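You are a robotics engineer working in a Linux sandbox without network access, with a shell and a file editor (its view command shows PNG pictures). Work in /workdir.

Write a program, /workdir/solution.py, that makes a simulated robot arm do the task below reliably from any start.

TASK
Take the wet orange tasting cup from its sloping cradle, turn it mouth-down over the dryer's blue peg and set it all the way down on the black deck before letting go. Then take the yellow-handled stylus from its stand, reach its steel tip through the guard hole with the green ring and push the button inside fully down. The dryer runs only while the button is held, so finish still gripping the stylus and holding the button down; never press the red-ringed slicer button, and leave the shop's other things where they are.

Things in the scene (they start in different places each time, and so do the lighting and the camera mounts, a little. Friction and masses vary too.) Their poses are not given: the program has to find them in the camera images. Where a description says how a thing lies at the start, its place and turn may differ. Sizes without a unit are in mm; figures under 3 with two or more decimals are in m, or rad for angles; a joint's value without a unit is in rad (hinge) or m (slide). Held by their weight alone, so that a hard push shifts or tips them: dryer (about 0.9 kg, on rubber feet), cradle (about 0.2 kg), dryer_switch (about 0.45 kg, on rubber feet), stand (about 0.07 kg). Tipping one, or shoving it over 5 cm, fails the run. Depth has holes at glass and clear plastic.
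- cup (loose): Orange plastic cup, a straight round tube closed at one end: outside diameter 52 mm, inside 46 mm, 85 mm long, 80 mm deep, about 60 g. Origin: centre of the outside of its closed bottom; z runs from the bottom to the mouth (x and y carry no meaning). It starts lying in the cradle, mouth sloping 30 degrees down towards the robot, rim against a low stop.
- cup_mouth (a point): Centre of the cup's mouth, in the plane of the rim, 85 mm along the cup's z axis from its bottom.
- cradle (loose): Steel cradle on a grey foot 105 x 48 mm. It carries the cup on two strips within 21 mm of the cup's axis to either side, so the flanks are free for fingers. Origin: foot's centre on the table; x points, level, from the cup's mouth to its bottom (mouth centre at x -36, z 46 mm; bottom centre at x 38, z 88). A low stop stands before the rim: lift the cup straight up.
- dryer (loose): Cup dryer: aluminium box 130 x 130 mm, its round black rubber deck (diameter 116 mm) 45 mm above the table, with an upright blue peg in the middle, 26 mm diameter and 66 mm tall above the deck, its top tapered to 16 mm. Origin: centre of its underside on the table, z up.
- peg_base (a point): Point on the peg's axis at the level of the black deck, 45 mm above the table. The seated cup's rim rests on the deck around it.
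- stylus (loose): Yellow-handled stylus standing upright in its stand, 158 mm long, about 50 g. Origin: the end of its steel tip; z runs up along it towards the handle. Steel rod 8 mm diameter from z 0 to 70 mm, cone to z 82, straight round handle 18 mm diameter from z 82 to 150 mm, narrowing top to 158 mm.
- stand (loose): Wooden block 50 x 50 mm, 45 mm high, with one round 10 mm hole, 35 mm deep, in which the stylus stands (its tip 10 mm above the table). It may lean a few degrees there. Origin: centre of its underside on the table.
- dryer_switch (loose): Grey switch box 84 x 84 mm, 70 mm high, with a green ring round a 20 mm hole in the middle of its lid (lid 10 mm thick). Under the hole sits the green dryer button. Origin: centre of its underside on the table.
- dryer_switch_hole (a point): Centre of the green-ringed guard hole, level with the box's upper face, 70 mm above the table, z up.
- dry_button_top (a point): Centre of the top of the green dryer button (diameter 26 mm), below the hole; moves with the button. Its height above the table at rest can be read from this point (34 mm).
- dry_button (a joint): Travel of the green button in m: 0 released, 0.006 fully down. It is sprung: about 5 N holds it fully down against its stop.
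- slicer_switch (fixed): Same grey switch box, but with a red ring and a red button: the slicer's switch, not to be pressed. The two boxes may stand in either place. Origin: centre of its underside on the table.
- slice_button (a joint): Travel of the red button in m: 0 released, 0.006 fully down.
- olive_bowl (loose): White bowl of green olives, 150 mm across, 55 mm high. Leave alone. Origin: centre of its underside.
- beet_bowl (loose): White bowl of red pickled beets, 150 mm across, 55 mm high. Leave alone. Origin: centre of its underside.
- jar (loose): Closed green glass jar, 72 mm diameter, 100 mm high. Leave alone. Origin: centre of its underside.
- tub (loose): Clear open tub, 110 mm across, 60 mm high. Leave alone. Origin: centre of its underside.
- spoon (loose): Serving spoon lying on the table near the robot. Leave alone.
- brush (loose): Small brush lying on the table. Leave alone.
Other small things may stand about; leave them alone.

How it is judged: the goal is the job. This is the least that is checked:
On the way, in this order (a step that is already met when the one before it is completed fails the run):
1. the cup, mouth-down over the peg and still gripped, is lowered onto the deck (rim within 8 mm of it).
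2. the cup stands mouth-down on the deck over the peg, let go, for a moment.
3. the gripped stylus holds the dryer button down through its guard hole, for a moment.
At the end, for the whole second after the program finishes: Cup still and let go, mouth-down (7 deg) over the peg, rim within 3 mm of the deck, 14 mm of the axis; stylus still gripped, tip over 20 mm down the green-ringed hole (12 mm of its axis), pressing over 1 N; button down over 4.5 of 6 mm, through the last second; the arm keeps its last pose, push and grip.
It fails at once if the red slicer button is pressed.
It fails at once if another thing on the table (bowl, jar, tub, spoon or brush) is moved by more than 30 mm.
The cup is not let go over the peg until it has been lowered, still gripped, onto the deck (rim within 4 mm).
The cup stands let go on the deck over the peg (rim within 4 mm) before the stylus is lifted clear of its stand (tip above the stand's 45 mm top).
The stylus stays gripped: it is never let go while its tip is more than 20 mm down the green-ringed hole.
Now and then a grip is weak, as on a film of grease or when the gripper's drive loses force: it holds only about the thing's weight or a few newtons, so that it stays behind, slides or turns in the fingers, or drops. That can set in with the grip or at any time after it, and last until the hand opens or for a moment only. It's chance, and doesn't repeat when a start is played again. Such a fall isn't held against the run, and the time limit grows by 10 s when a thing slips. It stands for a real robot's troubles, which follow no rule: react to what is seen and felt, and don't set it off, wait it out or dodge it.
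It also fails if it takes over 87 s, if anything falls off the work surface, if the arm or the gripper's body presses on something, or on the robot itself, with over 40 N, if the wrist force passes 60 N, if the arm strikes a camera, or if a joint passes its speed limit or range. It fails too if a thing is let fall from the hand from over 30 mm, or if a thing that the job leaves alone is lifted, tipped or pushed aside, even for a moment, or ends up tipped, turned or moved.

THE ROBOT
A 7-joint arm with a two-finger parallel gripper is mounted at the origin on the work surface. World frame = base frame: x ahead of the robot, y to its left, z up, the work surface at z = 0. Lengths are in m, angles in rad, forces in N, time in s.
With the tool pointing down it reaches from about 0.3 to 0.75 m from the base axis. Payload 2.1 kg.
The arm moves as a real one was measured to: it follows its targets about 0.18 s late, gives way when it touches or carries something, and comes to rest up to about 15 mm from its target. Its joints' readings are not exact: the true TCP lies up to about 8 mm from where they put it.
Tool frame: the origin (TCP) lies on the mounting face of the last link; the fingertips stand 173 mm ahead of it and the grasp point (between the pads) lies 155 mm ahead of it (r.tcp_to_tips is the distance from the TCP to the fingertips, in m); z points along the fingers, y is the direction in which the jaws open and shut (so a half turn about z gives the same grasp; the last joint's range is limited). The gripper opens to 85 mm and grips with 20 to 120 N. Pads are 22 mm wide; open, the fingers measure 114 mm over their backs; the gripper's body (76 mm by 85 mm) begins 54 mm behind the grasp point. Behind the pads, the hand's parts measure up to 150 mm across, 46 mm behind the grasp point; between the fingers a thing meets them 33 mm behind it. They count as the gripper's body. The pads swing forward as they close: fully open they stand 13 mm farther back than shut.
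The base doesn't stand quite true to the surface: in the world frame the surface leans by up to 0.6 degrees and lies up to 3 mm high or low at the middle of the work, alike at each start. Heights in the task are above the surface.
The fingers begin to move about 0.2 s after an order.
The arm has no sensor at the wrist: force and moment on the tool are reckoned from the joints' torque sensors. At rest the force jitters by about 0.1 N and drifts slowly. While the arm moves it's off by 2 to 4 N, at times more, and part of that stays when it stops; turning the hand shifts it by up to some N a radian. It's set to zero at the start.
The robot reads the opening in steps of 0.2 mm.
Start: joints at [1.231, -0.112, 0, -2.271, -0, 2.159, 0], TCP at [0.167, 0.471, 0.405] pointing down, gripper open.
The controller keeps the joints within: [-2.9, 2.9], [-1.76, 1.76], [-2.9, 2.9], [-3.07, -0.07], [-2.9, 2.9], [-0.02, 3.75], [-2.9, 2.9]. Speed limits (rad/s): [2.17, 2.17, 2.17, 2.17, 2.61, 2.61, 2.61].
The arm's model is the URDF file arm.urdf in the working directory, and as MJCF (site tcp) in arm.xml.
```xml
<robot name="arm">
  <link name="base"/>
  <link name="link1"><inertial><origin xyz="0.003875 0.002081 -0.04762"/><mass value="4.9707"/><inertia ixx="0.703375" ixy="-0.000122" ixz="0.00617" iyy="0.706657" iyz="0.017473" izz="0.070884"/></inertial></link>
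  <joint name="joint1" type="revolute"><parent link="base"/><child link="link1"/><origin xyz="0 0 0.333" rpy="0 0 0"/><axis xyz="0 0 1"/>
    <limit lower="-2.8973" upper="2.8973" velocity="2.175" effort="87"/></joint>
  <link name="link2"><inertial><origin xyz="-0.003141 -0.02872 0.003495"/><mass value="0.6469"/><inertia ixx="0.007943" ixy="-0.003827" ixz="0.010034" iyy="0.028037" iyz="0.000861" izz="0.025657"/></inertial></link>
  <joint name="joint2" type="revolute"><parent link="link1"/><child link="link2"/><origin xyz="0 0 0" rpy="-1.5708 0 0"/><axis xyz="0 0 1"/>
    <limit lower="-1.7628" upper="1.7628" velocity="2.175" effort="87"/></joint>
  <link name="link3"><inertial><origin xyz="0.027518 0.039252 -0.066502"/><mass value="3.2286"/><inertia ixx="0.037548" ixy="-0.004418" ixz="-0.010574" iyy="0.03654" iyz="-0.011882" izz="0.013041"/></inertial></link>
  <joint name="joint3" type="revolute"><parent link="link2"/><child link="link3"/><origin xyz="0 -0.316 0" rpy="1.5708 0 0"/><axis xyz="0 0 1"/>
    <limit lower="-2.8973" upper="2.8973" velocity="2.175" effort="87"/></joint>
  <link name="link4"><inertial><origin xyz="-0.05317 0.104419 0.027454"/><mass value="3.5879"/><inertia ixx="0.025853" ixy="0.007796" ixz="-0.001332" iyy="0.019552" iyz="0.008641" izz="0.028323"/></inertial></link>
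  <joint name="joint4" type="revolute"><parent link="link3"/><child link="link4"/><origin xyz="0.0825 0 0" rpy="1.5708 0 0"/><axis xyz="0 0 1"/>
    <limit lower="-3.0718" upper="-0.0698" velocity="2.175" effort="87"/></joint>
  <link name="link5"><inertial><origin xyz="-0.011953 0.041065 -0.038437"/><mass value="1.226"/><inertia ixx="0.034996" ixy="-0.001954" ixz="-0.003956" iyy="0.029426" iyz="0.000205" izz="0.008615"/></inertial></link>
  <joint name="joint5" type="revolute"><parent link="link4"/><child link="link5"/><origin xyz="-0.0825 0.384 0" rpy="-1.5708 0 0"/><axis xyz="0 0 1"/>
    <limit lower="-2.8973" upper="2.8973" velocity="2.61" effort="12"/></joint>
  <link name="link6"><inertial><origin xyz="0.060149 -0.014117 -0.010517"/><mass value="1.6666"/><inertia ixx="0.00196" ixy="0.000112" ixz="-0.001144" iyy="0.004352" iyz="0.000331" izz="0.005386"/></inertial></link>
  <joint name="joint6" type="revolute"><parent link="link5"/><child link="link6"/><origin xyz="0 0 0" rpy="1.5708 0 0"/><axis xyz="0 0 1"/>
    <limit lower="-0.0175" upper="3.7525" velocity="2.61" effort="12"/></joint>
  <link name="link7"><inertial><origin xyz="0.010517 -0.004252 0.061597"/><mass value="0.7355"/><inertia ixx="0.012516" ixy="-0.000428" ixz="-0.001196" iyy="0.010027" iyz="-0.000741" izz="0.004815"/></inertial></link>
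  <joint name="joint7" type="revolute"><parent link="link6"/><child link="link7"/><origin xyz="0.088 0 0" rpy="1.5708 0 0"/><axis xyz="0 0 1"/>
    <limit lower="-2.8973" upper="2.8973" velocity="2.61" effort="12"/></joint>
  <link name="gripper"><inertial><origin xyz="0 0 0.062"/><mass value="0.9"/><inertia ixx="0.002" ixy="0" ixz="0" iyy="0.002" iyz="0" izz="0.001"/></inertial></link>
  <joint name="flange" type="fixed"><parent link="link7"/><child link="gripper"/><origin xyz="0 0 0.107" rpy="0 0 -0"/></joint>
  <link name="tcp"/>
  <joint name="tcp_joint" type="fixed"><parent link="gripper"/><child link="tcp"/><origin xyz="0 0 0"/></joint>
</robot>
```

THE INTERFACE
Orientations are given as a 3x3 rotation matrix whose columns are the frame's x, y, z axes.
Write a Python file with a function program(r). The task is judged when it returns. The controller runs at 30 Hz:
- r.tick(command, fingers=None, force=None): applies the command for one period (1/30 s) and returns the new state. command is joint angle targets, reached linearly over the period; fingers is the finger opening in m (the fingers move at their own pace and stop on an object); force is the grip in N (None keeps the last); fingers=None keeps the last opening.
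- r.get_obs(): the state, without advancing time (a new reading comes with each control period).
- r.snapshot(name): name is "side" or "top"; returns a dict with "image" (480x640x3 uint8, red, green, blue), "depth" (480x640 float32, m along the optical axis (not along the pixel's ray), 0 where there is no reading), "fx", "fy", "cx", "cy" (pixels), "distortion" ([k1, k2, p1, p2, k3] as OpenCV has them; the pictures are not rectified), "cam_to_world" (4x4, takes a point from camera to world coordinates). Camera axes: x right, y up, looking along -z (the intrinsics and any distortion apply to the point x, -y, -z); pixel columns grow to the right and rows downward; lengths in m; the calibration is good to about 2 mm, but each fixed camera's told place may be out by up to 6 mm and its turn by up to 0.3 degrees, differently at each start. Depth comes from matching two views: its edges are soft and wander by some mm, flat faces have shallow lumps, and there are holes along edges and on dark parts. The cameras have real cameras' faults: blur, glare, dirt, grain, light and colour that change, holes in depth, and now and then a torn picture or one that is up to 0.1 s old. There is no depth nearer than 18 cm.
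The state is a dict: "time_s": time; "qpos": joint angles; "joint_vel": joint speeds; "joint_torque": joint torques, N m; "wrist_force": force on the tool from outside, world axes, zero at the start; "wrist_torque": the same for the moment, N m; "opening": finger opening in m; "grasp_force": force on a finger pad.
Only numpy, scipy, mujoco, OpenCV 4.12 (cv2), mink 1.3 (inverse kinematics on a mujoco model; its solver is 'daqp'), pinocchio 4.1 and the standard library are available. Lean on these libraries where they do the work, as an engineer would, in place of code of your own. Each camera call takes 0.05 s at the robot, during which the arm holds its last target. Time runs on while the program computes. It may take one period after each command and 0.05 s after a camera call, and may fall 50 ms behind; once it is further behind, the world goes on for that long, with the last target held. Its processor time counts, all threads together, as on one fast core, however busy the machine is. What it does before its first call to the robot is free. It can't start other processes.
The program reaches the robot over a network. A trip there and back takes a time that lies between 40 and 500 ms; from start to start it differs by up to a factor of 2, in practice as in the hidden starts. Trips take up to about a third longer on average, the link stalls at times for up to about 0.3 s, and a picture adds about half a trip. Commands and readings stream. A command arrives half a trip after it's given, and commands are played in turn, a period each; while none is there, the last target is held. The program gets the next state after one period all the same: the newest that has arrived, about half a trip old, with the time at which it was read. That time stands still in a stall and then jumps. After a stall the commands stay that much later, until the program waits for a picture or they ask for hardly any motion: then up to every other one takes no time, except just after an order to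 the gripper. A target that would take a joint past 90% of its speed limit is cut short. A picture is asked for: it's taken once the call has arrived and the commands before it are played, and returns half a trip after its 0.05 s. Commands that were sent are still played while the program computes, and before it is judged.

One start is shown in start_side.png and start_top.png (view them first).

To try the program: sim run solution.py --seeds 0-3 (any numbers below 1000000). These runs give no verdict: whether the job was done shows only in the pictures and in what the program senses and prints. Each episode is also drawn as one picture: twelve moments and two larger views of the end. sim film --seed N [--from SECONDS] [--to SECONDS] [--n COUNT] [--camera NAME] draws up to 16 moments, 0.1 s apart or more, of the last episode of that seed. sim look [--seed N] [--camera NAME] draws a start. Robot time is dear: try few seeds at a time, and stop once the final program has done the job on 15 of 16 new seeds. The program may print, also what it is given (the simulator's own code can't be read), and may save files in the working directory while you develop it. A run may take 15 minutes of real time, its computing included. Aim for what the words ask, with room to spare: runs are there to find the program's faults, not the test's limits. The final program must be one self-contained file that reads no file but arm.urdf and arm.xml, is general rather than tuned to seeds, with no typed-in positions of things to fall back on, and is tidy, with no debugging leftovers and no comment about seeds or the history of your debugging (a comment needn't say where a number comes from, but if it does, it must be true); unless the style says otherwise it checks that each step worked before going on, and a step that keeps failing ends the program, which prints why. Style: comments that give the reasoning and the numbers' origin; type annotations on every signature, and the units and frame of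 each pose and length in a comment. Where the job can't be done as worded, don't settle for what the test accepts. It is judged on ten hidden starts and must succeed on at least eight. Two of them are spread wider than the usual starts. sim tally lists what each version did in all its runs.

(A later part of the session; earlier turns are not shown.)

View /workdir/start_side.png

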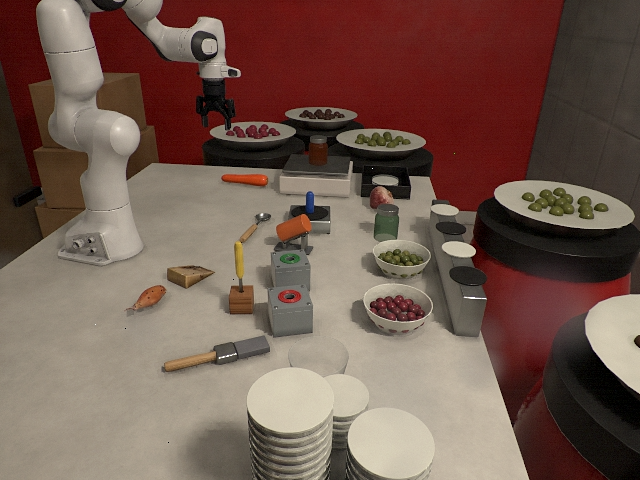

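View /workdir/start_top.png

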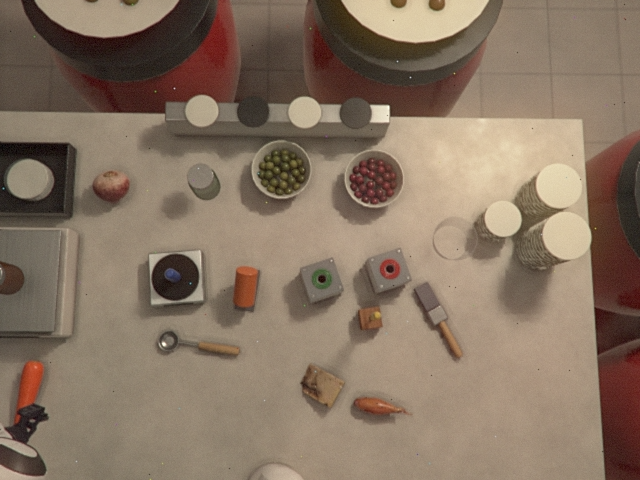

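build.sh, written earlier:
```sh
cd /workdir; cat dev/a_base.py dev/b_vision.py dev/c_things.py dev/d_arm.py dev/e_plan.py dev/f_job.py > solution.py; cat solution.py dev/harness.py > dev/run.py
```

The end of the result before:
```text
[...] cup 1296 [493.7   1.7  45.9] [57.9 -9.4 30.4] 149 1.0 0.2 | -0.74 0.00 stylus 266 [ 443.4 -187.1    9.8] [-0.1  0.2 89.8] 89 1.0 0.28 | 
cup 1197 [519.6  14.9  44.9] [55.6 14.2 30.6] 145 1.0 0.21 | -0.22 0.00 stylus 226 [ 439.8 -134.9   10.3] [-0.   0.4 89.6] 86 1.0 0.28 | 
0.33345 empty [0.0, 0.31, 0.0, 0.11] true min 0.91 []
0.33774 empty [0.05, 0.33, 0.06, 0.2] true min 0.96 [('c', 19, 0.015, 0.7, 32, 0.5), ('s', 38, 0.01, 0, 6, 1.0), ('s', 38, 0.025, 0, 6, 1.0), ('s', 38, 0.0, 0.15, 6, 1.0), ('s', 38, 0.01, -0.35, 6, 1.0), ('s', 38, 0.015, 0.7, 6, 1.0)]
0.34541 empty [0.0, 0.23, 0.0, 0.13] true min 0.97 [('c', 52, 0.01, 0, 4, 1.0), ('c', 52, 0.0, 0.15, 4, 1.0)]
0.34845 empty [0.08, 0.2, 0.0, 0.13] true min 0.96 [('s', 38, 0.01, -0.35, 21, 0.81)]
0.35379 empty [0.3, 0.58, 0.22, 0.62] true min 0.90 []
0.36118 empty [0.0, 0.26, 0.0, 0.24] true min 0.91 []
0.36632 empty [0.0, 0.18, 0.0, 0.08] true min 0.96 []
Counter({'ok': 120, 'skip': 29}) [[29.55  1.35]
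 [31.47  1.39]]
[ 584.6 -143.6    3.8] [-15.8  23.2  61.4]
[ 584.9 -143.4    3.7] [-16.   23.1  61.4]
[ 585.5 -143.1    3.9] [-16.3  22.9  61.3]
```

```bash
cd /workdir; python - <<'E'
import sys; sys.path.insert(0,'dev'); from edit import sub
sub('dev/f_job.py',
(("        if not arm.move(shifted(self.taken, lift)","    def put_back("),'''        # If the pads lose their force with the thing hardly off its seat, or it is seen to have slid,
        # it is better put back and gripped afresh than lost in mid-air.
        firm = arm.move(shifted(self.taken, lift), 0.06, lambda: arm.weak and arm.hand[2, 3] < self.taken[2, 3] + 0.005)
        arm.settle()
        expected = arm.hand @ self.in_hand
        if not (firm and differs(thing, self.measure_held(thing), expected) < 0.008) and self.put_back(thing, rest):
            raise StepFailed(f"the grip on the {thing.name} gave way, so it was put back")

'''))
E
sh dev/build.sh
mk(){ cat dev/run.py > dev/$1.py; echo "HOOK=inject($2)" >> dev/$1.py; }
mk injA "('stylus','lift',0,25,.002),('stylus','press',5,9999,.0021)"
mk injB "('stylus','line_up',22,12,.006)"
mk injC "('cup','line_up',35,12,.008)"
cat >> dev/injC.py <<'E'
_lo2=locate
def locate(thing,views,points,likely=()):
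    p=_lo2(thing,views,points,likely)
    if thing is CUP and abs(p[2,2])<.1 and not _S.get('flipped'):
        print('FLIP'); return reversed_pose(thing,p)
    return p
_wrap(Job,'put_back',before=lambda *a:_S.update(flipped=1))
E
(sim run dev/injA.py --seeds 12 > /tmp/a; sim run dev/injB.py --seeds 13 > /tmp/b; sim run dev/injC.py --seeds 10 > /tmp/c); cat /tmp/a /tmp/b /tmp/c
```

```text
seed 12: ran (52.23 s, 4.07 s of it while the program computed)
  peaks (forces smoothed over 0.04 s; joint_speed as a share of its limit): {'wrist_N': 25.26, 'joint_speed': 0.61}
  printed:
    [  1.9]  locate cup [534.1  12.6  45.6] ax[ 55.5 -14.8  30.4]
    [  1.9]  locate stylus [ 413.9 -134.6   10.6] ax[-0.1  0.6 89.4]
    [  1.9] peg [492.1 298.3  45. ] hole [ 514.6 -297.8   70. ] delay 0.28
    [  5.4] calib [-2.1  5.9 -3.4] at [382.7 -10.8 166.1] ax[ -0.  -34.5 -55.5]
    [ 10.4]  trim [1.  0.2 0.2] [587.2  -3.8  82.3] ax[-13.9   4.3 -75.4] q [-0.06, 0.52, 0.02, -1.79, 0.07, 2.08, 0.21]
    [ 11.1]  fingers 51.0 gf 62 F [-2.2  2.1 -0.8]
    [ 13.5]  held cup [537.8  13.2 115.5] ax[ 53.9 -14.4  32.3] vs exp [ 2.8 -0.9 -5.4] 1.7deg 51 1.00 open 50.7 gf 62 F [-1.9  3.5 -1.3]
    [ 17.3]  held cup [492.1 296.8 120.3] ax[-0.5  0.4 89.3] vs exp [ 0.2 -0.6 -1.5] 1.0deg 69 0.96 open 50.7 gf 62 F [0.  1.5 0.2]
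    [ 19.5]  lower True [ 0.2 -0.8 -0.5] F [1.1 2.3 0.9]
    [ 20.7]  lower False [ 0.6 -0.5  5. ] F [-0.9  2.4  4.2]
    [ 21.2]  held cup [493.2 296.7  45. ] ax[-0.2  0.  89.8] vs exp [ 0.5 -1.2  1. ] 0.3deg 68 1.00 open 50.7 gf 62 F [-0.9  2.3  4.1]
    [ 22.2]  fingers 84.9 gf 0 F [1.  2.9 1. ]
    The cup stands on the deck.
    [ 29.6] calib [-1.3  5.7 -3.5] at [ 384.4 -194.1  169.4] ax[ 16.4  29.5 -55.4]
    [ 34.7]  trim [ 0.2 -0.4 -0. ] [ 413.8 -133.2  141.6] ax[  0.1  -0.6 -89.4] q [-0.33, -0.12, -0.0, -2.59, -0.01, 2.48, -0.59]
    [ 35.5]  fingers 16.3 gf 78 F [-1.6  1.9 -0.1]
    [ 35.5] INJECT ['stylus', 'lift', 0, 25, 0.002, 25, 0.018262]
    [ 39.5]  correct [ 1.4 -0.6  2.3]
    [ 39.5]  trim [ 1.4 -0.6  2.3] [ 414.  -133.6  149. ] ax[  0.1  -0.6 -89.4] q [-0.33, -0.13, -0.0, -2.58, -0.01, 2.46, -0.59]
    [ 40.6]  lower False [ 1.9 -0.8  9.4] F [-4.3  2.6  6.7]
    [ 44.5]  held stylus [ 519.2 -296.6   73.2] ax[-0.7 -0.2 89.2] vs exp [ 2.6  0.5 -8. ] 0.7deg 57 1.00 open 15.7 gf 78 F [-1.1  2.1 -0. ]
    [ 45.7]  correct [-0.1  1.1  0.2]
    [ 46.0]  held stylus [ 514.8 -296.5   81.3] ax[-0.3 -0.1 89.7] vs exp [ 0.3  0.1 -1. ] 0.3deg 58 1.00 open 15.7 gf 78 F [-1.9  1.7 -0.1]
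    [ 48.0]  lower True [-0.1  0.6  0. ] F [-2.   2.3  0.6]
    [ 48.3]  held stylus [ 514.7 -297.    41.6] ax[-0.  -0.1 89.9] vs exp [ 0.2  0.  -0.5] 0.0deg 43 1.00 open 15.7 gf 78 F [-2.2  2.4  0.1]
    [ 49.6] INJECT ['stylus', 'press', 5, 9999, 0.0021, 9999, 0.017843]
    [ 50.7]  held stylus [ 513.5 -295.1   27.1] ax[-0.1 -0.4 89.6] vs exp [1.5 0.6 7.5] 0.4deg 31 1.00 open 17.8 gf 4 F [-2.  3.  9.]
    The dryer's button is held down.
    [ 50.7] end F [-2.  3.  9.]
    key 0.34541
seed 12 drawn, picture: /workdir/pics/film_23_12.png
1 run
seed 13: ran (56.49 s, 4.4 s of it while the program computed)
  peaks (forces smoothed over 0.04 s; joint_speed as a share of its limit): {'wrist_N': 6.32, 'joint_speed': 0.62}
  printed:
    [  1.9]  locate cup [434.9  34.5  46.6] ax[ 51.3 -22.9  29.3]
    [  1.9]  locate stylus [ 401.8 -143.4   10.5] ax[-0.1  0.9 89.1]
    [  1.9] peg [624.6 330.   45. ] hole [ 601.  -286.1   70. ] delay 0.29
    [  5.0] calib [ 4.8  5.7 -3.7] at [380.9  70.9 126.3] ax[ -0.  -34.5 -55.5]
    [ 10.1]  trim [1.1 0.1 0.2] [485.3   9.4  82.2] ax[-14.1   7.  -74.3] q [-0.08, 0.26, 0.04, -2.23, 0.13, 2.24, 0.32]
    [ 10.9]  fingers 51.0 gf 62 F [ 7.2  2.5 -0.6]
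    [ 13.3]  held cup [436.3  34.8 121.5] ax[ 51.  -22.8  29.8] vs exp [ 0.3 -0.1 -0.3] 0.3deg 42 1.00 open 51.0 gf 62 F [ 6.5  3.6 -0.8]
    [ 16.8]  held cup [624.4 329.7 120.3] ax[ 0.3 -0.2 89.6] vs exp [ 0.4  0.2 -0.8] 0.0deg 62 0.86 open 51.0 gf 62 F [ 4.2  5.  -2.8]
    [ 19.0]  lower True [-0.7 -0.6 -1. ] F [ 3.5  5.1 -1.8]
    [ 20.2]  lower False [-0.3 -0.5  5.9] F [1.2 4.6 2.7]
    [ 20.8]  held cup [623.8 330.8  44.9] ax[ 0.6 -0.6 89.2] vs exp [-0.3  1.1  0. ] 0.5deg 66 1.00 open 51.0 gf 63 F [1.4 4.5 2.6]
    [ 21.9]  fingers 84.9 gf 0 F [ 4.2  5.5 -0.5]
    The cup stands on the deck.
    [ 29.7] calib [ 5.3  5.1 -4.2] at [ 342.1 -173.4  169. ] ax[ 16.3  29.5 -55.5]
    [ 35.0]  trim [ 0.4  0.3 -0. ] [ 401.5 -141.3  141.4] ax[  0.1  -0.9 -89.1] q [-0.35, -0.16, -0.0, -2.63, -0.01, 2.49, -0.61]
    [ 35.8]  fingers 16.3 gf 78 F [1.7 4.4 0.3]
    [ 38.2]  held stylus [ 400.9 -142.5   86.5] ax[-0.  1. 89.] vs exp [-0.   0.   0.7] 0.1deg 50 1.00 open 16.3 gf 78 F [ 2.2  3.8 -0.3]
    [ 39.0] INJECT ['stylus', 'line_up', 22, 12, 0.006, 12, 0.022261999999999997]
    Try 1 with the stylus failed: the stylus has slipped out of the fingers.
    [ 47.6]  locate stylus [ 453.5 -321.3    9.7] ax[81.6 -8.4 -0.6]
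    [ 48.4]  locate stylus [ 453.4 -321.5    9.9] ax[81.9 -8.1 -0.9]
    Try 2 with the stylus failed: the stylus lies where the hand cannot grip it.
    Try 3 with the stylus failed: the stylus lies where the hand cannot grip it.
    Try 4 with the stylus failed: the stylus lies where the hand cannot grip it.
    Try 5 with the stylus failed: the stylus lies where the hand cannot grip it.
    Stopped: the step with the stylus failed 5 times.
    [ 54.9] end F [ 3.2 -0.   1.8]
    key 0.36118
seed 13 drawn, picture: /workdir/pics/film_24_13.png
1 run
seed 10: ran (37.58 s, 2.08 s of it while the program computed)
  peaks (forces smoothed over 0.04 s; joint_speed as a share of its limit): {'wrist_N': 5.93, 'joint_speed': 0.52}
  printed:
    [  1.7]  locate cup [524.9  -6.2  45.9] ax[57.2 12.2 29.9]
    [  1.7]  locate stylus [ 415.2 -140.8   10.4] ax[-0.4  0.6 89.3]
    [  1.7] peg [565.4 229.3  45. ] hole [ 539.5 -126.2   70. ] delay 0.24
    [  5.0] calib [-4.9  3.5 -5.2] at [490.9  28.  124.4] ax[ -0.  -34.6 -55.4]
    [  9.4]  trim [1.2 0.4 0.2] [579.1   7.5  82.1] ax[-14.7  -3.6 -74.9] q [0.03, 0.52, -0.01, -1.8, -0.05, 2.08, -0.2]
    [ 10.1]  fingers 51.0 gf 62 F [-1.   0.7  0.5]
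    [ 12.5]  correct [0.7 0.9 0.9]
    [ 12.5]  trim [0.7 0.9 0.9] [581.    7.9  88.7] ax[-14.3  -3.7 -75.2] q [0.03, 0.51, -0.01, -1.8, -0.05, 2.07, -0.2]
    [ 13.4]  lower True [1.2 0.9 0.7] F [-1.2  1.1  0.8]
    [ 14.1]  fingers 84.9 gf 0 F [-1.   1.   1.4]
    Try 1 with the cup failed: the grip on the cup gave way, so it was put back.
    [ 19.9]  trim [1.2 0.2 0.2] [579.1   7.5  82.1] ax[-14.7  -3.6 -74.9] q [0.03, 0.52, -0.01, -1.8, -0.05, 2.08, -0.2]
    [ 20.6]  fingers 51.0 gf 62 F [-1.9  0.9 -0.1]
    [ 22.9]  held cup [527.8  -5.8 122. ] ax[56.8 12.3 30.3] vs exp [1.9 0.4 0.4] 0.2deg 47 0.96 open 51.0 gf 62 F [ 0.1  0.4 -0.3]
    [ 24.4] INJECT ['cup', 'line_up', 35, 12, 0.008, 12, 0.059035000000000004]
    Try 2 with the cup failed: the cup has slipped out of the fingers.
    [ 31.4]  locate cup [670.4  25.6  84.8] ax[  0.    0.3 -89.7]
    [ 32.1]  locate cup [670.5  25.6  84.9] ax[  0.    0.2 -89.8]
    Try 3 with the cup failed: the cup lies where the hand cannot grip it.
    Try 4 with the cup failed: the cup lies where the hand cannot grip it.
    Try 5 with the cup failed: the cup lies where the hand cannot grip it.
    Stopped: the step with the cup failed 5 times.
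    [ 36.1] end F [-0.1 -0.4  1.1]
    key 0.33345
seed 10 drawn, picture: /workdir/pics/film_25_10.png
1 run
```

View /workdir/pics/film_24_13.png

View /workdir/pics/film_25_10.png

```bash
cd /workdir; cp data/run_0.36118.pkl data/run_B13.pkl; cp data/run_0.33345.pkl data/run_C10.pkl; python - <<'E'
import pickle,numpy as np,sys
sys.path.insert(0,'.'); from solution import *
K=Kinematics()
sh,log,fits=pickle.load(open('/workdir/data/run_0.34541.pkl','rb'))
for a,b in ((11,13),(35.4,41),(49,51)):
  for c,o,f in log[::2]:
    if a<o['time_s']<b: print(round(o['time_s'],2),round(K.hand(o['qpos'])[2,3]*1e3,1),round(o['opening']*1e3,1),round(o['grasp_force']),o['wrist_force'][2].round(1),end=' | ')
  print('\n')
E
```

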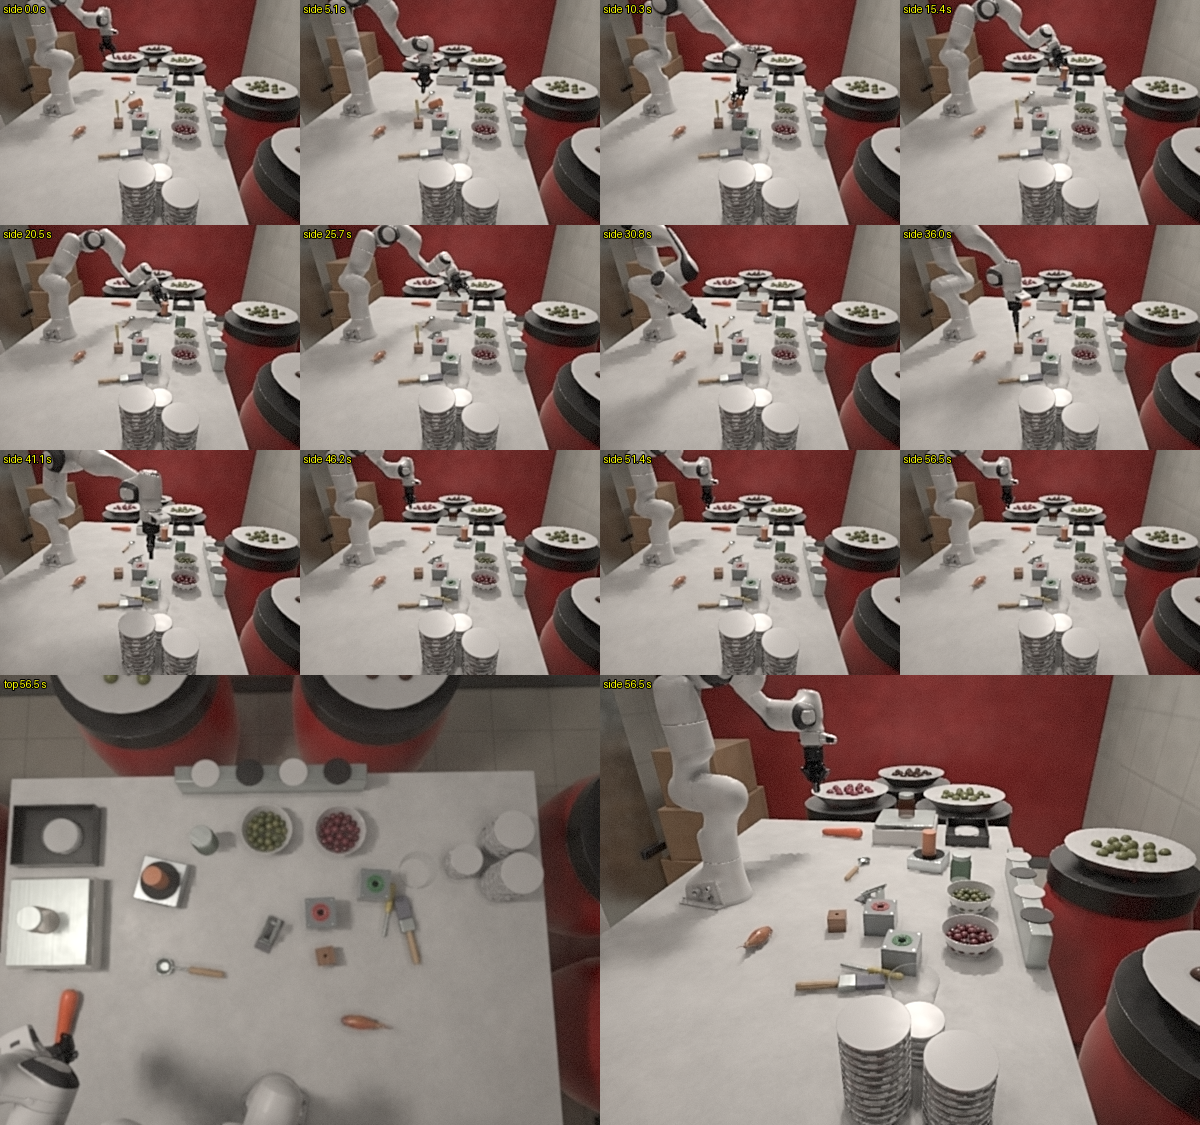

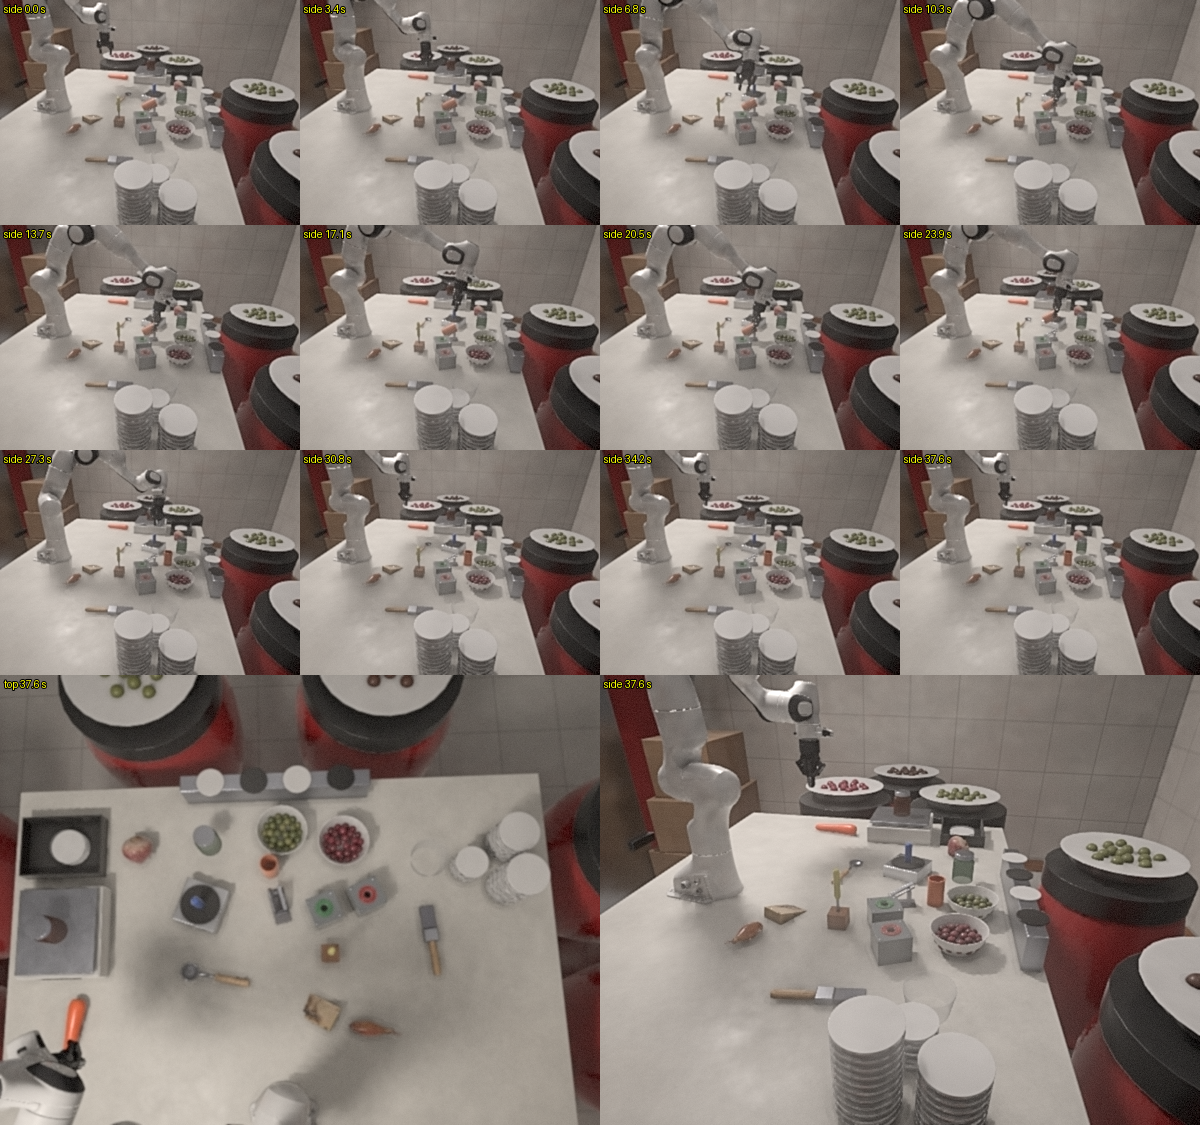

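```text
11.03 88.0 51.0 62 0.5 | 11.11 88.2 51.0 62 -0.8 | 11.17 88.1 51.0 62 -0.5 | 11.24 88.1 51.0 62 -0.3 | 11.31 88.1 51.0 62 -0.5 | 11.38 88.2 51.0 62 -0.6 | 11.44 88.5 51.0 62 -0.5 | 11.51 89.4 51.0 62 -0.1 | 11.56 90.5 51.0 62 0.2 | 11.64 93.0 51.0 62 -0.7 | 11.71 95.9 50.9 63 -0.5 | 11.78 99.4 51.2 51 0.9 | 11.84 103.6 52.8 8 0.4 | 11.91 108.5 50.7 62 0.2 | 11.97 113.8 50.7 62 0.2 | 12.04 119.5 50.7 62 -0.3 | 12.11 125.5 50.7 62 -1.2 | 12.16 129.9 50.7 62 -0.8 | 12.24 137.2 50.7 62 -1.2 | 12.31 142.7 50.7 62 -0.9 | 12.38 147.8 50.7 62 -1.2 | 12.43 151.7 50.7 62 -0.5 | 12.51 156.0 50.7 62 -0.5 | 12.57 158.9 50.7 62 -0.7 | 12.63 160.9 50.7 62 -1.2 | 12.71 162.6 50.7 62 -0.7 | 12.78 163.4 50.7 62 -0.8 | 12.84 163.7 50.7 62 -1.1 | 12.88 163.7 50.7 62 -1.1 | 12.97 163.7 50.7 62 -1.1 | 

35.42 144.4 16.3 78 -0.1 | 35.49 144.4 16.3 78 -0.0 | 35.55 144.4 16.3 78 0.1 | 35.62 144.4 16.3 78 0.1 | 35.69 144.4 16.3 78 -0.0 | 35.76 144.5 16.3 78 -0.6 | 35.83 145.0 16.3 78 -0.8 | 35.89 146.1 18.2 0 -0.5 | 35.96 148.0 18.3 0 -0.4 | 36.02 150.7 18.3 0 -0.3 | 36.09 154.0 18.3 0 0.6 | 36.15 155.4 18.3 0 1.2 | 36.21 154.8 18.3 0 0.2 | 36.29 153.5 18.3 0 0.1 | 36.36 152.6 18.3 0 -0.3 | 36.42 152.0 18.3 0 0.2 | 36.48 151.7 18.3 0 0.2 | 36.54 151.6 18.3 0 0.2 | 36.62 151.6 18.3 0 0.2 | 36.69 151.7 15.9 79 4.4 | 36.76 151.8 15.9 78 3.3 | 36.83 151.8 15.9 78 3.1 | 36.89 151.8 15.9 78 1.0 | 36.94 152.1 15.9 78 -1.2 | 37.02 154.3 15.9 78 -2.3 | 37.09 160.4 15.9 78 -0.9 | 37.16 169.8 15.9 78 -1.3 | 37.23 182.8 15.9 78 -2.0 | 37.29 198.3 15.9 78 0.8 | 37.36 214.3 15.9 78 0.6 | 37.42 228.8 15.9 78 0.2 | 37.49 239.9 15.9 78 1.5 | 37.55 245.9 17.5 10 2.0 | 37.62 247.6 15.7 81 1.8 | 37.69 243.4 15.7 78 2.1 | 37.76 234.3 15.7 78 2.2 | 37.83 221.6 15.7 78 0.6 | 37.89 206.8 15.7 78 -0.7 | 37.96 191.6 15.7 78 -0.3 | 38.02 187.4 15.7 78 3.5 | 38.09 179.5 15.7 78 -0.4 | 38.16 169.0 15.7 78 -1.9 | 38.23 160.1 15.7 78 -1.6 | 38.29 154.5 15.7 78 -1.2 | 38.36 153.9 15.7 79 5.1 | 38.42 153.9 15.7 79 4.3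 | 38.49 153.9 15.7 79 4.5 | 38.55 153.9 15.7 79 4.4 | 38.62 153.9 15.7 79 4.4 | 38.69 153.9 15.7 79 4.4 | 38.76 153.9 15.7 79 4.3 | 38.83 153.9 15.7 79 4.3 | 38.89 153.9 15.7 79 4.2 | 38.96 153.9 15.7 79 4.4 | 39.02 153.9 15.7 79 4.3 | 39.09 153.9 15.7 79 4.4 | 39.15 153.9 15.7 79 4.3 | 39.23 153.9 15.7 79 4.3 | 39.28 153.9 15.7 79 4.4 | 39.36 153.9 15.7 79 4.4 | 39.42 153.9 15.7 79 4.2 | 39.49 153.9 15.7 79 4.3 | 39.56 153.9 15.7 79 4.3 | 39.62 153.9 15.7 79 4.4 | 39.69 153.9 15.7 79 4.3 | 39.76 153.9 15.7 79 4.2 | 39.82 153.9 15.7 79 4.0 | 39.89 153.9 15.7 79 4.1 | 39.96 153.9 15.7 79 5.0 | 40.02 153.9 15.7 79 5.6 | 40.09 153.9 15.7 79 6.0 | 40.16 153.8 15.7 79 6.2 | 40.23 153.8 15.7 79 6.3 | 40.29 153.8 15.7 79 6.7 | 40.36 153.8 15.7 79 6.7 | 40.42 153.8 15.7 79 6.6 | 40.49 153.8 15.7 79 6.6 | 40.54 153.8 15.7 79 6.7 | 40.62 153.8 15.7 79 6.8 | 40.69 153.8 15.7 79 6.7 | 40.75 153.8 15.7 79 6.5 | 40.83 153.8 15.7 79 6.5 | 40.89 153.9 15.7 79 4.0 | 40.96 154.0 15.7 79 2.2 | 

49.03 180.1 15.7 78 1.2 | 49.1 178.3 15.7 78 0.8 | 49.17 176.3 15.7 78 1.4 | 49.23 175.1 15.7 79 2.9 | 49.3 174.6 15.7 79 3.5 | 49.37 174.5 15.7 79 3.6 | 49.43 174.5 15.7 79 3.6 | 49.5 174.4 15.7 79 3.5 | 49.56 174.4 15.7 79 3.6 | 49.63 173.8 15.7 79 4.3 | 49.69 172.6 15.7 79 5.2 | 49.76 170.4 15.7 79 9.5 | 49.83 170.2 15.7 80 14.0 | 49.9 170.1 15.7 80 14.6 | 49.97 170.1 15.7 80 15.5 | 50.03 169.8 17.6 9 14.5 | 50.1 167.4 17.8 4 5.3 | 50.17 163.4 17.8 6 10.6 | 50.23 162.1 17.8 4 8.7 | 50.3 161.3 17.8 5 8.8 | 50.37 161.2 17.8 4 9.0 |
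```

```bash
cd /workdir; python - <<'E'
import sys; sys.path.insert(0,'dev'); from edit import sub
sub('dev/c_things.py',
("""    grip_at: float  # m along z
""","""    grips: tuple[tuple[float, float, float], ...]  # (m along z, slant in degrees, cost); see grasps()
    upper_part: float  # m along z: gripped below this, the hand is in the way of the job
"""),
("""        return np.mean(self.stretch) * UP
""","""        return np.mean(self.stretch) * UP

    @property
    def box(self) -> Array:
        \"\"\"A box ([low, high]; m, thing's frame) round all of it.\"\"\"
        return np.array([[-self.radius, -self.radius, 0.0], [self.radius, self.radius, self.stretch[1]]])

    def width(self, z: float) -> float:
        \"\"\"Its diameter (m) at z (m) along the axis.\"\"\"
        return 2 * self.radius if z > self.stretch[0] else self.parts[-1].bar or 2 * self.radius
"""),
(("# The cup is gripped 22 mm","@dataclass\nclass Scene"),'''# Grips that cost MAKESHIFT are for a thing that has fallen awkwardly, to lay it down a better way.
MAKESHIFT = 8.0

# The cup is gripped 22 mm from its end: at any slant its edge then lies at most hypot(22, 26) = 34 mm
# behind that point, and the hand leaves 38. A slant of 45 degrees is best: the wrist can lean that
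# far at the dryer, and the top camera sees past it.
CUP = Thing(
    "cup", (Part(lathe((0, 0.026), (0.085, 0.026)), "orange"),), radius=0.026, stretch=(0.0, 0.085), purity=0.2,
    grips=(*((0.063, slant, abs(slant - 45) / 20) for slant in range(25, 86, 10)),
           *((0.022, slant, MAKESHIFT) for slant in (115, 135, 150))),
    upper_part=0.045, grip_force=60.0, weight=0.6)
# The stylus is gripped so that the 37 mm long pads end where the straight handle does, and best in
# line with the fingers, since it is to be pushed along its axis.
STYLUS = Thing(
    "stylus", (Part(lathe((0.070, 0.004), (0.082, 0.009), (0.150, 0.009), (0.158, 0.005)), "yellow"),
               Part(lathe((0, 0.004), (0.070, 0.004)), "dark", (0.002, 0.064), bulk=0.022, bar=0.008)),
    radius=0.009, stretch=(0.076, 0.158), purity=0.15,
    grips=(*((0.131, slant, slant / 20) for slant in (0, 25, 45, 55, 65, 75, 85)),
           *((0.100, slant, 1 + slant / 20) for slant in (60, 75)),
           *((z, slant, MAKESHIFT) for z in (0.018, 0.05, 0.1, 0.14) for slant in (60, 90, 120))),
    upper_part=0.085, grip_force=80.0, weight=0.5)


'''))
sub('dev/d_arm.py',('["opening"] > 0.005','["opening"] > 0.003'))
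sub('dev/e_plan.py',
(("def grasps(","def blindness("),'''def grasps(thing: Thing, pose: Array) -> Iterator[tuple[Array, float, float]]:
    """Hand poses that grip a thing from above with level jaws, with the width (m) and cost of each.

    A grip's slant is the angle from the thing's downward axis to the fingers, and so the hand's
    lean once the thing is upright.
    """
    down = -pose[:3, 2]
    if abs(down[2]) > 0.97:  # within 14 degrees of upright: any side will do
        sides = [np.array([np.cos(a), np.sin(a), 0]) for a in np.arange(24) * np.pi / 12]
    else:
        sides = [UP, -UP]
    for side, (along, slant, cost) in product(sides, thing.grips):
        y = np.cross(side, down)
        y /= np.linalg.norm(y)
        z = turn(y * np.radians(slant)) @ down
        if z[2] > -0.55:
            continue
        hand = pose_of(apply(pose, along * UP), np.column_stack([np.cross(y, z), y, z]))
        if thing is CUP:  # 5 mm nearer the fingertips makes the 33 mm behind the grasp point 38
            hand = shifted(hand, -0.005 * z)
        # For something lying on the table, draw back until the fingertips just pass over it.
        width = thing.width(along)
        hand = shifted(hand, z * max(SKIM - lowest(hand, hand_boxes(width)[:2]), 0) / z[2])
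        yield hand, width, cost
        yield hand @ HALF_TURN, width, cost


'''),
("HALF_TURN =","SKIM = 0.0015  # m that the fingertips keep over the table\nHALF_TURN ="))
sub('dev/f_job.py',
("class Job:",'''class Regrip(StepFailed):
    """The thing cannot be put in place the way it is held."""


@dataclass(frozen=True)
class Grasp:
    """A grasp that the arm can make."""
    cost: float
    hand: Array  # the hand's pose
    stand_off: Array  # rad: the posture from which the hand goes in
    width: float  # m, of the thing there
    opening: float  # m, of the fingers on the way in


class Job:'''),
("when it was gripped\n","when it was gripped\n        self.opening = OPEN  # m: how far the fingers had room to open there\n"),
(("        points = top.points[::2, ::2][mask","    def obstacles("),'''        # The median quiets the table's noise enough to show things 7 mm high, such as the spoon.
        # What is higher than 0.21 m is the parked arm.
        raised = (cv2.medianBlur(top.points[..., 2].copy(), 5) > 0.007) | (top.points[..., 2] > 0.02)
        points = top.points[::2, ::2][(raised & (mask == 0))[::2, ::2]].astype(float)
        return between(points[(points[:, 0] > 0.2) & (np.hypot(points[:, 0], points[:, 1]) < 0.95)], 0.0, 0.21)

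'''),
("""                box = np.array([[-carried.radius] * 2 + [0], [carried.radius] * 2 + [carried.stretch[1]]])
""",""),("self.in_hand, [box], obstacles","self.in_hand, [carried.box], obstacles"),
(("        # 30 mm is wanted","        middle = np"),'''        # 30 mm is wanted, tapering at 1 in 4 towards each end to whatever there is there.
        shares = np.linspace(0, 1, 13)[1:-1]
        ends = np.array([arm.at(start)[:3, 3], arm.at(end)[:3, 3]]) * [1, 1, 0]
        taper = np.linalg.norm(ends[1] - ends[0]) / 4
        wanted = np.minimum(0.03, np.minimum(gap(start) + taper * shares, gap(end) + taper * (1 - shares)) - 0.003)
        # Seen from above the way bows round the base, as a chord would fold the arm; further out if need be.
'''),
("    def let_go(self, thing: Thing) -> None:","    def let_go(self) -> None:"),
("min(2 * thing.radius + FINGER_ROOM, OPEN), GENTLE","self.opening, GENTLE"),("self.let_go(CUP)","self.let_go()"),
(("    def approach(","    def line_up("),'''    def best_grasps(self, thing: Thing, pose: Array, count: int) -> list[Grasp]:
        """Up to `count` of the best grasps that the arm can make on a thing resting at a pose."""
        arm = self.arm
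        obstacles = self.obstacles(pose[:3, 3], thing)
        upright = pose[2, 2] > 0.97  # then the hand will keep its lean, and the cameras must cope with it
        best: list[Grasp] = []
        for cost, hand, width in sorted(((cost + upright * blindness(hand, self.scene.cameras), hand, width)
                                         for hand, width, cost in grasps(thing, pose)), key=first):
            if len(best) == count and cost > best[-1].cost:
                break  # the costs still to be added can only make the rest worse
            q = arm.posture(hand @ pose_of(-STAND_OFF * UP))
            if q is None or arm.posture(hand) is None or arm.posture(shifted(hand, LIFT * UP)) is None:
                continue
            for room, extra in ((FINGER_ROOM, 0.0), (0.014, 1.0)):  # m; open less only where it is tight
                opening = min(width + room, OPEN)
                boxes = hand_boxes(opening) + [WRIST]
                gap = min(clearance(hand, boxes, obstacles), lowest(hand, boxes[2:]),
                          clearance(hand @ pose_of(-STAND_OFF / 2 * UP), boxes, obstacles))
                if (total := cost + extra + effort(q, arm.q) + crowding(gap)) < np.inf:
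                    best = sorted([*best, Grasp(total, hand, q, width, opening)], key=lambda g: g.cost)[:count]
                if crowding(gap) == 0:
                    break
        return best

    def pick(self, thing: Thing) -> None:
        """Grip a thing where it rests, lift it clear and see that it came along."""
        arm, pose = self.arm, self.poses[thing.name]
        for grasp in self.best_grasps(thing, pose, 4):
            arm.fingers = self.opening = grasp.opening
            arm.grip_force = GENTLE
            if way := self.way(grasp.stand_off, None):
                break
        else:
            raise StepFailed(f"the {thing.name} lies where the hand cannot grip it")
        self.travel(way, None)
        arm.settle()
        before = arm.lift_force
        if not arm.move(grasp.hand, 0.08, lambda: arm.lift_force - before > 8):
            raise StepFailed(f"the hand met something on its way to the {thing.name}")
        arm.trim(grasp.hand)
        arm.set_fingers(0.0, thing.grip_force)
        if abs((width := arm.state["opening"]) - grasp.width) > 0.004:  # the pads give up to 2 mm
            self.let_go()
            raise StepFailed(f"the fingers shut to {1000 * width:.0f} mm, which is not the {thing.name}'s width")

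        # The jaws have centred it across the hand's y, and squared it up about the point they hold.
        self.taken = arm.hand
        loose = np.linalg.solve(self.taken, pose)
        pivot = np.linalg.inv(loose)[2, 3] * UP
        square = swing(loose[:3, 2], loose[:3, 2] * [1, 0, 1]) @ loose[:3, :3]
        self.in_hand = pose_of(apply(loose, pivot) * [1, 0, 1], square) @ pose_of(-pivot)
        rest = self.taken @ self.in_hand

        # Straight up; but along its own axis if it stands in a hole or over the peg.
        lift = LIFT * UP
        if rest[2, 2] > 0.7:
            lift = rest[:3, 2] / rest[2, 2] * max(LIFT, LID_HEIGHT + HOVER - rest[2, 3])
        arm.push(apply(rest, thing.middle), -thing.weight)
        arm.q = arm.state["qpos"].copy()
        # If the pads lose their force with the thing hardly off its seat, or it is seen to have slid,
        # it is better put back and gripped afresh than lost in mid-air.
        firm = arm.move(shifted(self.taken, lift), 0.06, lambda: arm.weak and arm.hand[2, 3] < self.taken[2, 3] + 0.005)
        arm.settle()
        expected = arm.hand @ self.in_hand
        if differs(thing, self.measure_held(thing), expected) > 0.008 or not firm:
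            self.put_back(thing, rest, lift)

    def put_back(self, thing: Thing, rest: Array, lift: Array) -> None:
        """Undo a lift (m, table frame) from the pose `rest`, let go and fail the step. If the thing does
        not get there, lift it again and carry on with it."""
        arm = self.arm
        down = self.hand_for(rest[:3, 3], rest[:3, 2])
        # Line it up at its present height; within 10 mm of its seat, the seat still guides it.
        if (height := arm.hand[2, 3] - down[2, 3]) > 0.01:
            arm.correct(shifted(down, lift * height / lift[2]))
        self.lower(down, 0.05, 5.0)
        if arm.hand[2, 3] - down[2, 3] < 0.008 or not arm.holding:
            self.let_go()
            raise StepFailed(f"the grip on the {thing.name} gave way, so it was put back")
        arm.move(shifted(down, lift), 0.06)
        arm.settle()
        self.measure_held(thing)

    def lay_down(self, thing: Thing) -> None:
        """Lay the carried thing flat on an open bit of table, turned so that it can be gripped well."""
        arm = self.arm
        for spot in self.open_spots(thing):
            obstacles, options = self.obstacles(spot, thing), []
            for heading in np.arange(12) * np.pi / 6:
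                axis = np.array([np.cos(heading), np.sin(heading), 0.0])
                rest = pose_of(spot + thing.radius * UP - thing.stretch[1] / 2 * axis, swing(UP, axis))
                # Of the two hand poses with level jaws, the one from above.
                likes = [pose_of(spot, Rotation.align_vectors([axis, y], [self.in_hand[:3, 2], [0, 1, 0]])[0].as_matrix())
                         for y in (np.cross(UP, axis), np.cross(axis, UP))]
                hand = self.hand_for(rest[:3, 3], axis, min(likes, key=lambda like: like[2, 2]))
                hand = shifted(hand, max(SKIM - lowest(hand, hand_boxes(arm.state["opening"])), 0) * UP)
                gap = min(clearance(rest, [thing.box], obstacles),
                          clearance(hand, hand_boxes(self.opening) + [WRIST], obstacles))
                if gap > 0.012 and arm.posture(hand) is not None and (q := arm.posture(shifted(hand, LIFT * UP))) is not None:
                    options += [(effort(q, arm.q) + crowding(gap) + grasp.cost, q, hand, rest)
                                for grasp in self.best_grasps(thing, rest, 1) if grasp.cost < MAKESHIFT]
            for _, q, hand, rest in sorted(options, key=first)[:2]:
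                if way := self.way(q, thing):
                    self.travel(way, thing)
                    arm.settle()
                    self.lower(hand, 0.07, 5.0)
                    if arm.hand[2, 3] - hand[2, 3] > 0.015:
                        raise StepFailed(f"the {thing.name} met something on its way down to the table")
                    self.poses[thing.name] = rest
                    self.let_go()
                    return
        raise StepFailed(f"there is no room to lay the {thing.name} down")

    def open_spots(self, thing: Thing) -> Iterator[Array]:
        """Up to six points (m, table frame) on the table in easy reach, the roomiest and nearest first."""
        spots = np.array([[radius * np.cos(a), radius * np.sin(a), 0.0]
                          for radius in np.arange(0.44, 0.63, 0.02) for a in np.arange(-1.0, 1.0, 0.04)])
        # Where depth is missing there may be glass or clear plastic.
        top = self.views[0]
        blind = cv2.dilate(cv2.erode((top.depth == 0).astype(np.uint8), np.ones((2, 2), np.uint8)), np.ones((41, 41), np.uint8))
        spots = spots[sample(blind, top.camera.project(spots)) == 0]
        others = [hull_points(t, self.poses[t.name]) for t in (CUP, STYLUS) if t is not thing]
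        room = cKDTree(np.vstack([self.clutter, *others])[:, :2]).query(spots[:, :2])[0]
        costs = 0.05 * np.linalg.norm(spots - self.arm.hand[:3, 3], axis=1) - np.minimum(room, 0.1)
        for _ in range(min(6, len(spots))):
            spot = spots[costs.argmin()]
            costs[np.linalg.norm(spots - spot, axis=1) < 0.05] = np.inf
            yield spot

    def require_upper_grip(self, thing: Thing) -> None:
        """Ask for a new grip unless the fingers hold the thing's upper part and point down along it."""
        if self.in_hand[2, 2] > 0.1 or np.linalg.inv(self.in_hand)[2, 3] < thing.upper_part:
            raise Regrip(f"the {thing.name} is held by the wrong end")

'''),
("""        obstacles, boxes = self.obstacles(point, thing), hand_boxes(2 * thing.radius) + [WRIST]
""","""        self.require_upper_grip(thing)
        obstacles, boxes = self.obstacles(point, thing), hand_boxes(2 * thing.radius) + [WRIST]
"""),
("""        self.travel(next(filter(None, ways), []), thing)
""","""        if not (way := next(filter(None, ways), [])):
            raise Regrip(f"the arm cannot bring the {thing.name} upright over its target as it is held")
        self.travel(way, thing)
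"""),
(("            if seen[2, 2] < 0:","            # It must be in place"),"            self.require_upper_grip(thing)\n"),
(("        for attempt in range(TRIES):\n            try:\n                if attempt:","\n\ndef differs"),'''        failure: StepFailed | None = None
        for attempt in range(TRIES):
            try:
                if isinstance(failure, Regrip):
                    self.lay_down(thing)
                if failure is not None:
                    self.back_off(thing)
                elif thing is STYLUS and not self.unmoved(thing, self.views):
                    self.find_again(thing)  # a falling cup has knocked it since the survey
                if not self.arm.holding:
                    self.pick(thing)
                finish()
                return
            except StepFailed as reason:
                failure = reason
                print(f"Try {attempt + 1} with the {thing.name} failed: {reason}.")
        raise StepFailed(f"the step with the {thing.name} failed {TRIES} times, last because {failure}")
'''),("TRIES = 5","TRIES = 6"))
sub('dev/harness.py',("'back_off','approach')","'back_off','pick','lay_down')"),(".startswith('approach')",".startswith('pick')"))
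sub('dev/t9.py',("j.let_go(th)","j.let_go()"),("(w=='pick') and why(th); ",""),
("r.w=2*th.radius; w='pick'; j.pick(th); w='line'; j.line_up(th,pt,drop); w='lower'","""w='pick'; r.w=(j.best_grasps(th,j.poses[th.name],1)+[Grasp(0,0,0,0,0)])[0].width; j.pick(th); w='line'
        try: j.line_up(th,pt,drop)
        except Regrip:
            w='lay'; C['regrip'+th.name]+=1; t0=time.process_time(); j.lay_down(th); cpu.append(time.process_time()-t0); j.back_off(th); w='pick2'; r.w=2*th.radius; j.pick(th); w='line2'; j.line_up(th,pt,drop)
        w='lower'"""),
("r,j=make(1);","cpu=[0]; r,j=make(1); j.unmoved=lambda *a:True; j.look=lambda *a:[];"),
("cup=cc-.042*ax\n","cup=cc-.042*ax\n            if n%4==0: ax=np.array([1e-3,0,-1]); cup=cc*[1,1,0]+.085*UP\n"),
("print(C,","print(max(cpu),C,"))
E
sh dev/build.sh; export OMP_NUM_THREADS=1; python dev/t9.py wide 2 > /tmp/a & python dev/t9.py drop > /tmp/b & cat > dev/t14.py <<'E'
import sys; sys.path.insert(0,'dev')
from fake import *
from vr import load
for key,th in (('B13',STYLUS),('C10',CUP),('B14',STYLUS)):
    sh,log,fits,S_=load(key)
    r=Fake({n:[x for m,o,x in sh[:6] if m==n] for n in('top','side')}); j=r.job=Job(r)
    if th is STYLUS: j.poses['cup']=pose_of(j.scene.peg)
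    k=[f[0] for f in fits if f[3] is None and f[0]<=len(sh)][-1]
    j.look=lambda *a:[View(j.scene.cameras[m],[x]) for m,_,x in sh[k-2:k]]; j.measure_held=lambda th:j.arm.hand@j.in_hand
    j.find_again(th); G=j.best_grasps(th,j.poses[th.name],4); print(key,j.poses[th.name][:3,3],j.poses[th.name][:3,2],[(round(g.cost,1),g.width,g.opening) for g in G])
    im=np.clip(j.views[0].image*160,0,255).astype(np.uint8)[...,::-1].copy()
    for u in j.views[0].camera.project(j.clutter).round().astype(int): im[u[1],u[0]]=(0,0,255)
    try:
        r.w=G[0].width; j.pick(th); print(j.arm.hand[:3,3],j.arm.hand[:3,2])
        for s in j.open_spots(th): cv2.circle(im,tuple(j.views[0].camera.project(s[None])[0].astype(int)),4,(255,0,0),-1)
        try: j.require_upper_grip(th)
        except Regrip: t=time.process_time(); j.lay_down(th); print('laid',j.poses[th.name][:3,3],j.poses[th.name][:3,2],time.process_time()-t)
    except (StepFailed,IndexError) as e: print(e)
    cv2.imwrite(f'/tmp/{key}.png',im)
cv2.imwrite('pics/vr.png',np.hstack([cv2.imread(f'/tmp/{k}.png') for k in('B13','C10','B14')]))
E
python dev/t14.py; wait; tail -n 30 /tmp/a /tmp/b
```

View /workdir/pics/vr.png

```text
B13 [ 0.5 -0.3  0. ] [ 1.  -0.1 -0. ] [(np.float64(9.9), 0.008, 0.022), (np.float64(10.8), 0.008, 0.022), (np.float64(10.9), 0.008, 0.022), (np.float64(10.9), 0.008, 0.022)]
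[ 0.5 -0.3  0.1] [-0.  0. -1.]
laid [ 0.3 -0.3  0. ] [1. 0. 0.] 0.304148536
C10 [0.7 0.  0.1] [ 0.  0. -1.] [(np.float64(8.6), 0.052, 0.08499999999999999), (np.float64(8.6), 0.052, 0.08499999999999999), (np.float64(8.6), 0.052, 0.08499999999999999), (np.float64(8.6), 0.052, 0.08499999999999999)]
[0.7 0.  0.1] [ 0.4  0.6 -0.7]
laid [ 0.4 -0.3  0. ] [0.9 0.5 0. ] 0.292517267
B14 [ 0.6 -0.1  0. ] [-0.3  0.4  0.9] [(np.float64(0.7), 0.018, 0.051000000000000004), (np.float64(0.7), 0.018, 0.051000000000000004), (np.float64(0.7), 0.018, 0.051000000000000004), (np.float64(0.7), 0.018, 0.051000000000000004)]
[ 0.5 -0.1  0.2] [ 0.3 -0.4 -0.9]
==> /tmp/a <==
pick stylus the stylus lies where the hand cannot grip it peg [0.5  0.2  0.04] hole [ 0.63 -0.31  0.07] st [ 0.46 -0.06  0.01] [ 0.46 -0.06  0.01] [0. 0. 1.]
0 Counter({'ok': 119, 'skip': 25, 'pickstylus': 1}) [[29.97  1.35]
 [32.67  1.39]]

==> /tmp/b <==
pick stylus the stylus lies where the hand cannot grip it peg [0.51 0.31 0.04] hole [ 0.67 -0.17  0.07] st [ 0.51 -0.07  0.01] [ 0.64 -0.06  0.01] [-0.89 -0.45  0.  ]
0.36748988699999785 Counter({'ok': 119, 'regripcup': 31, 'skip': 24, 'regripstylus': 18, 'pickstylus': 1}) [[40.53  1.38]
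 [81.67  1.47]]
```

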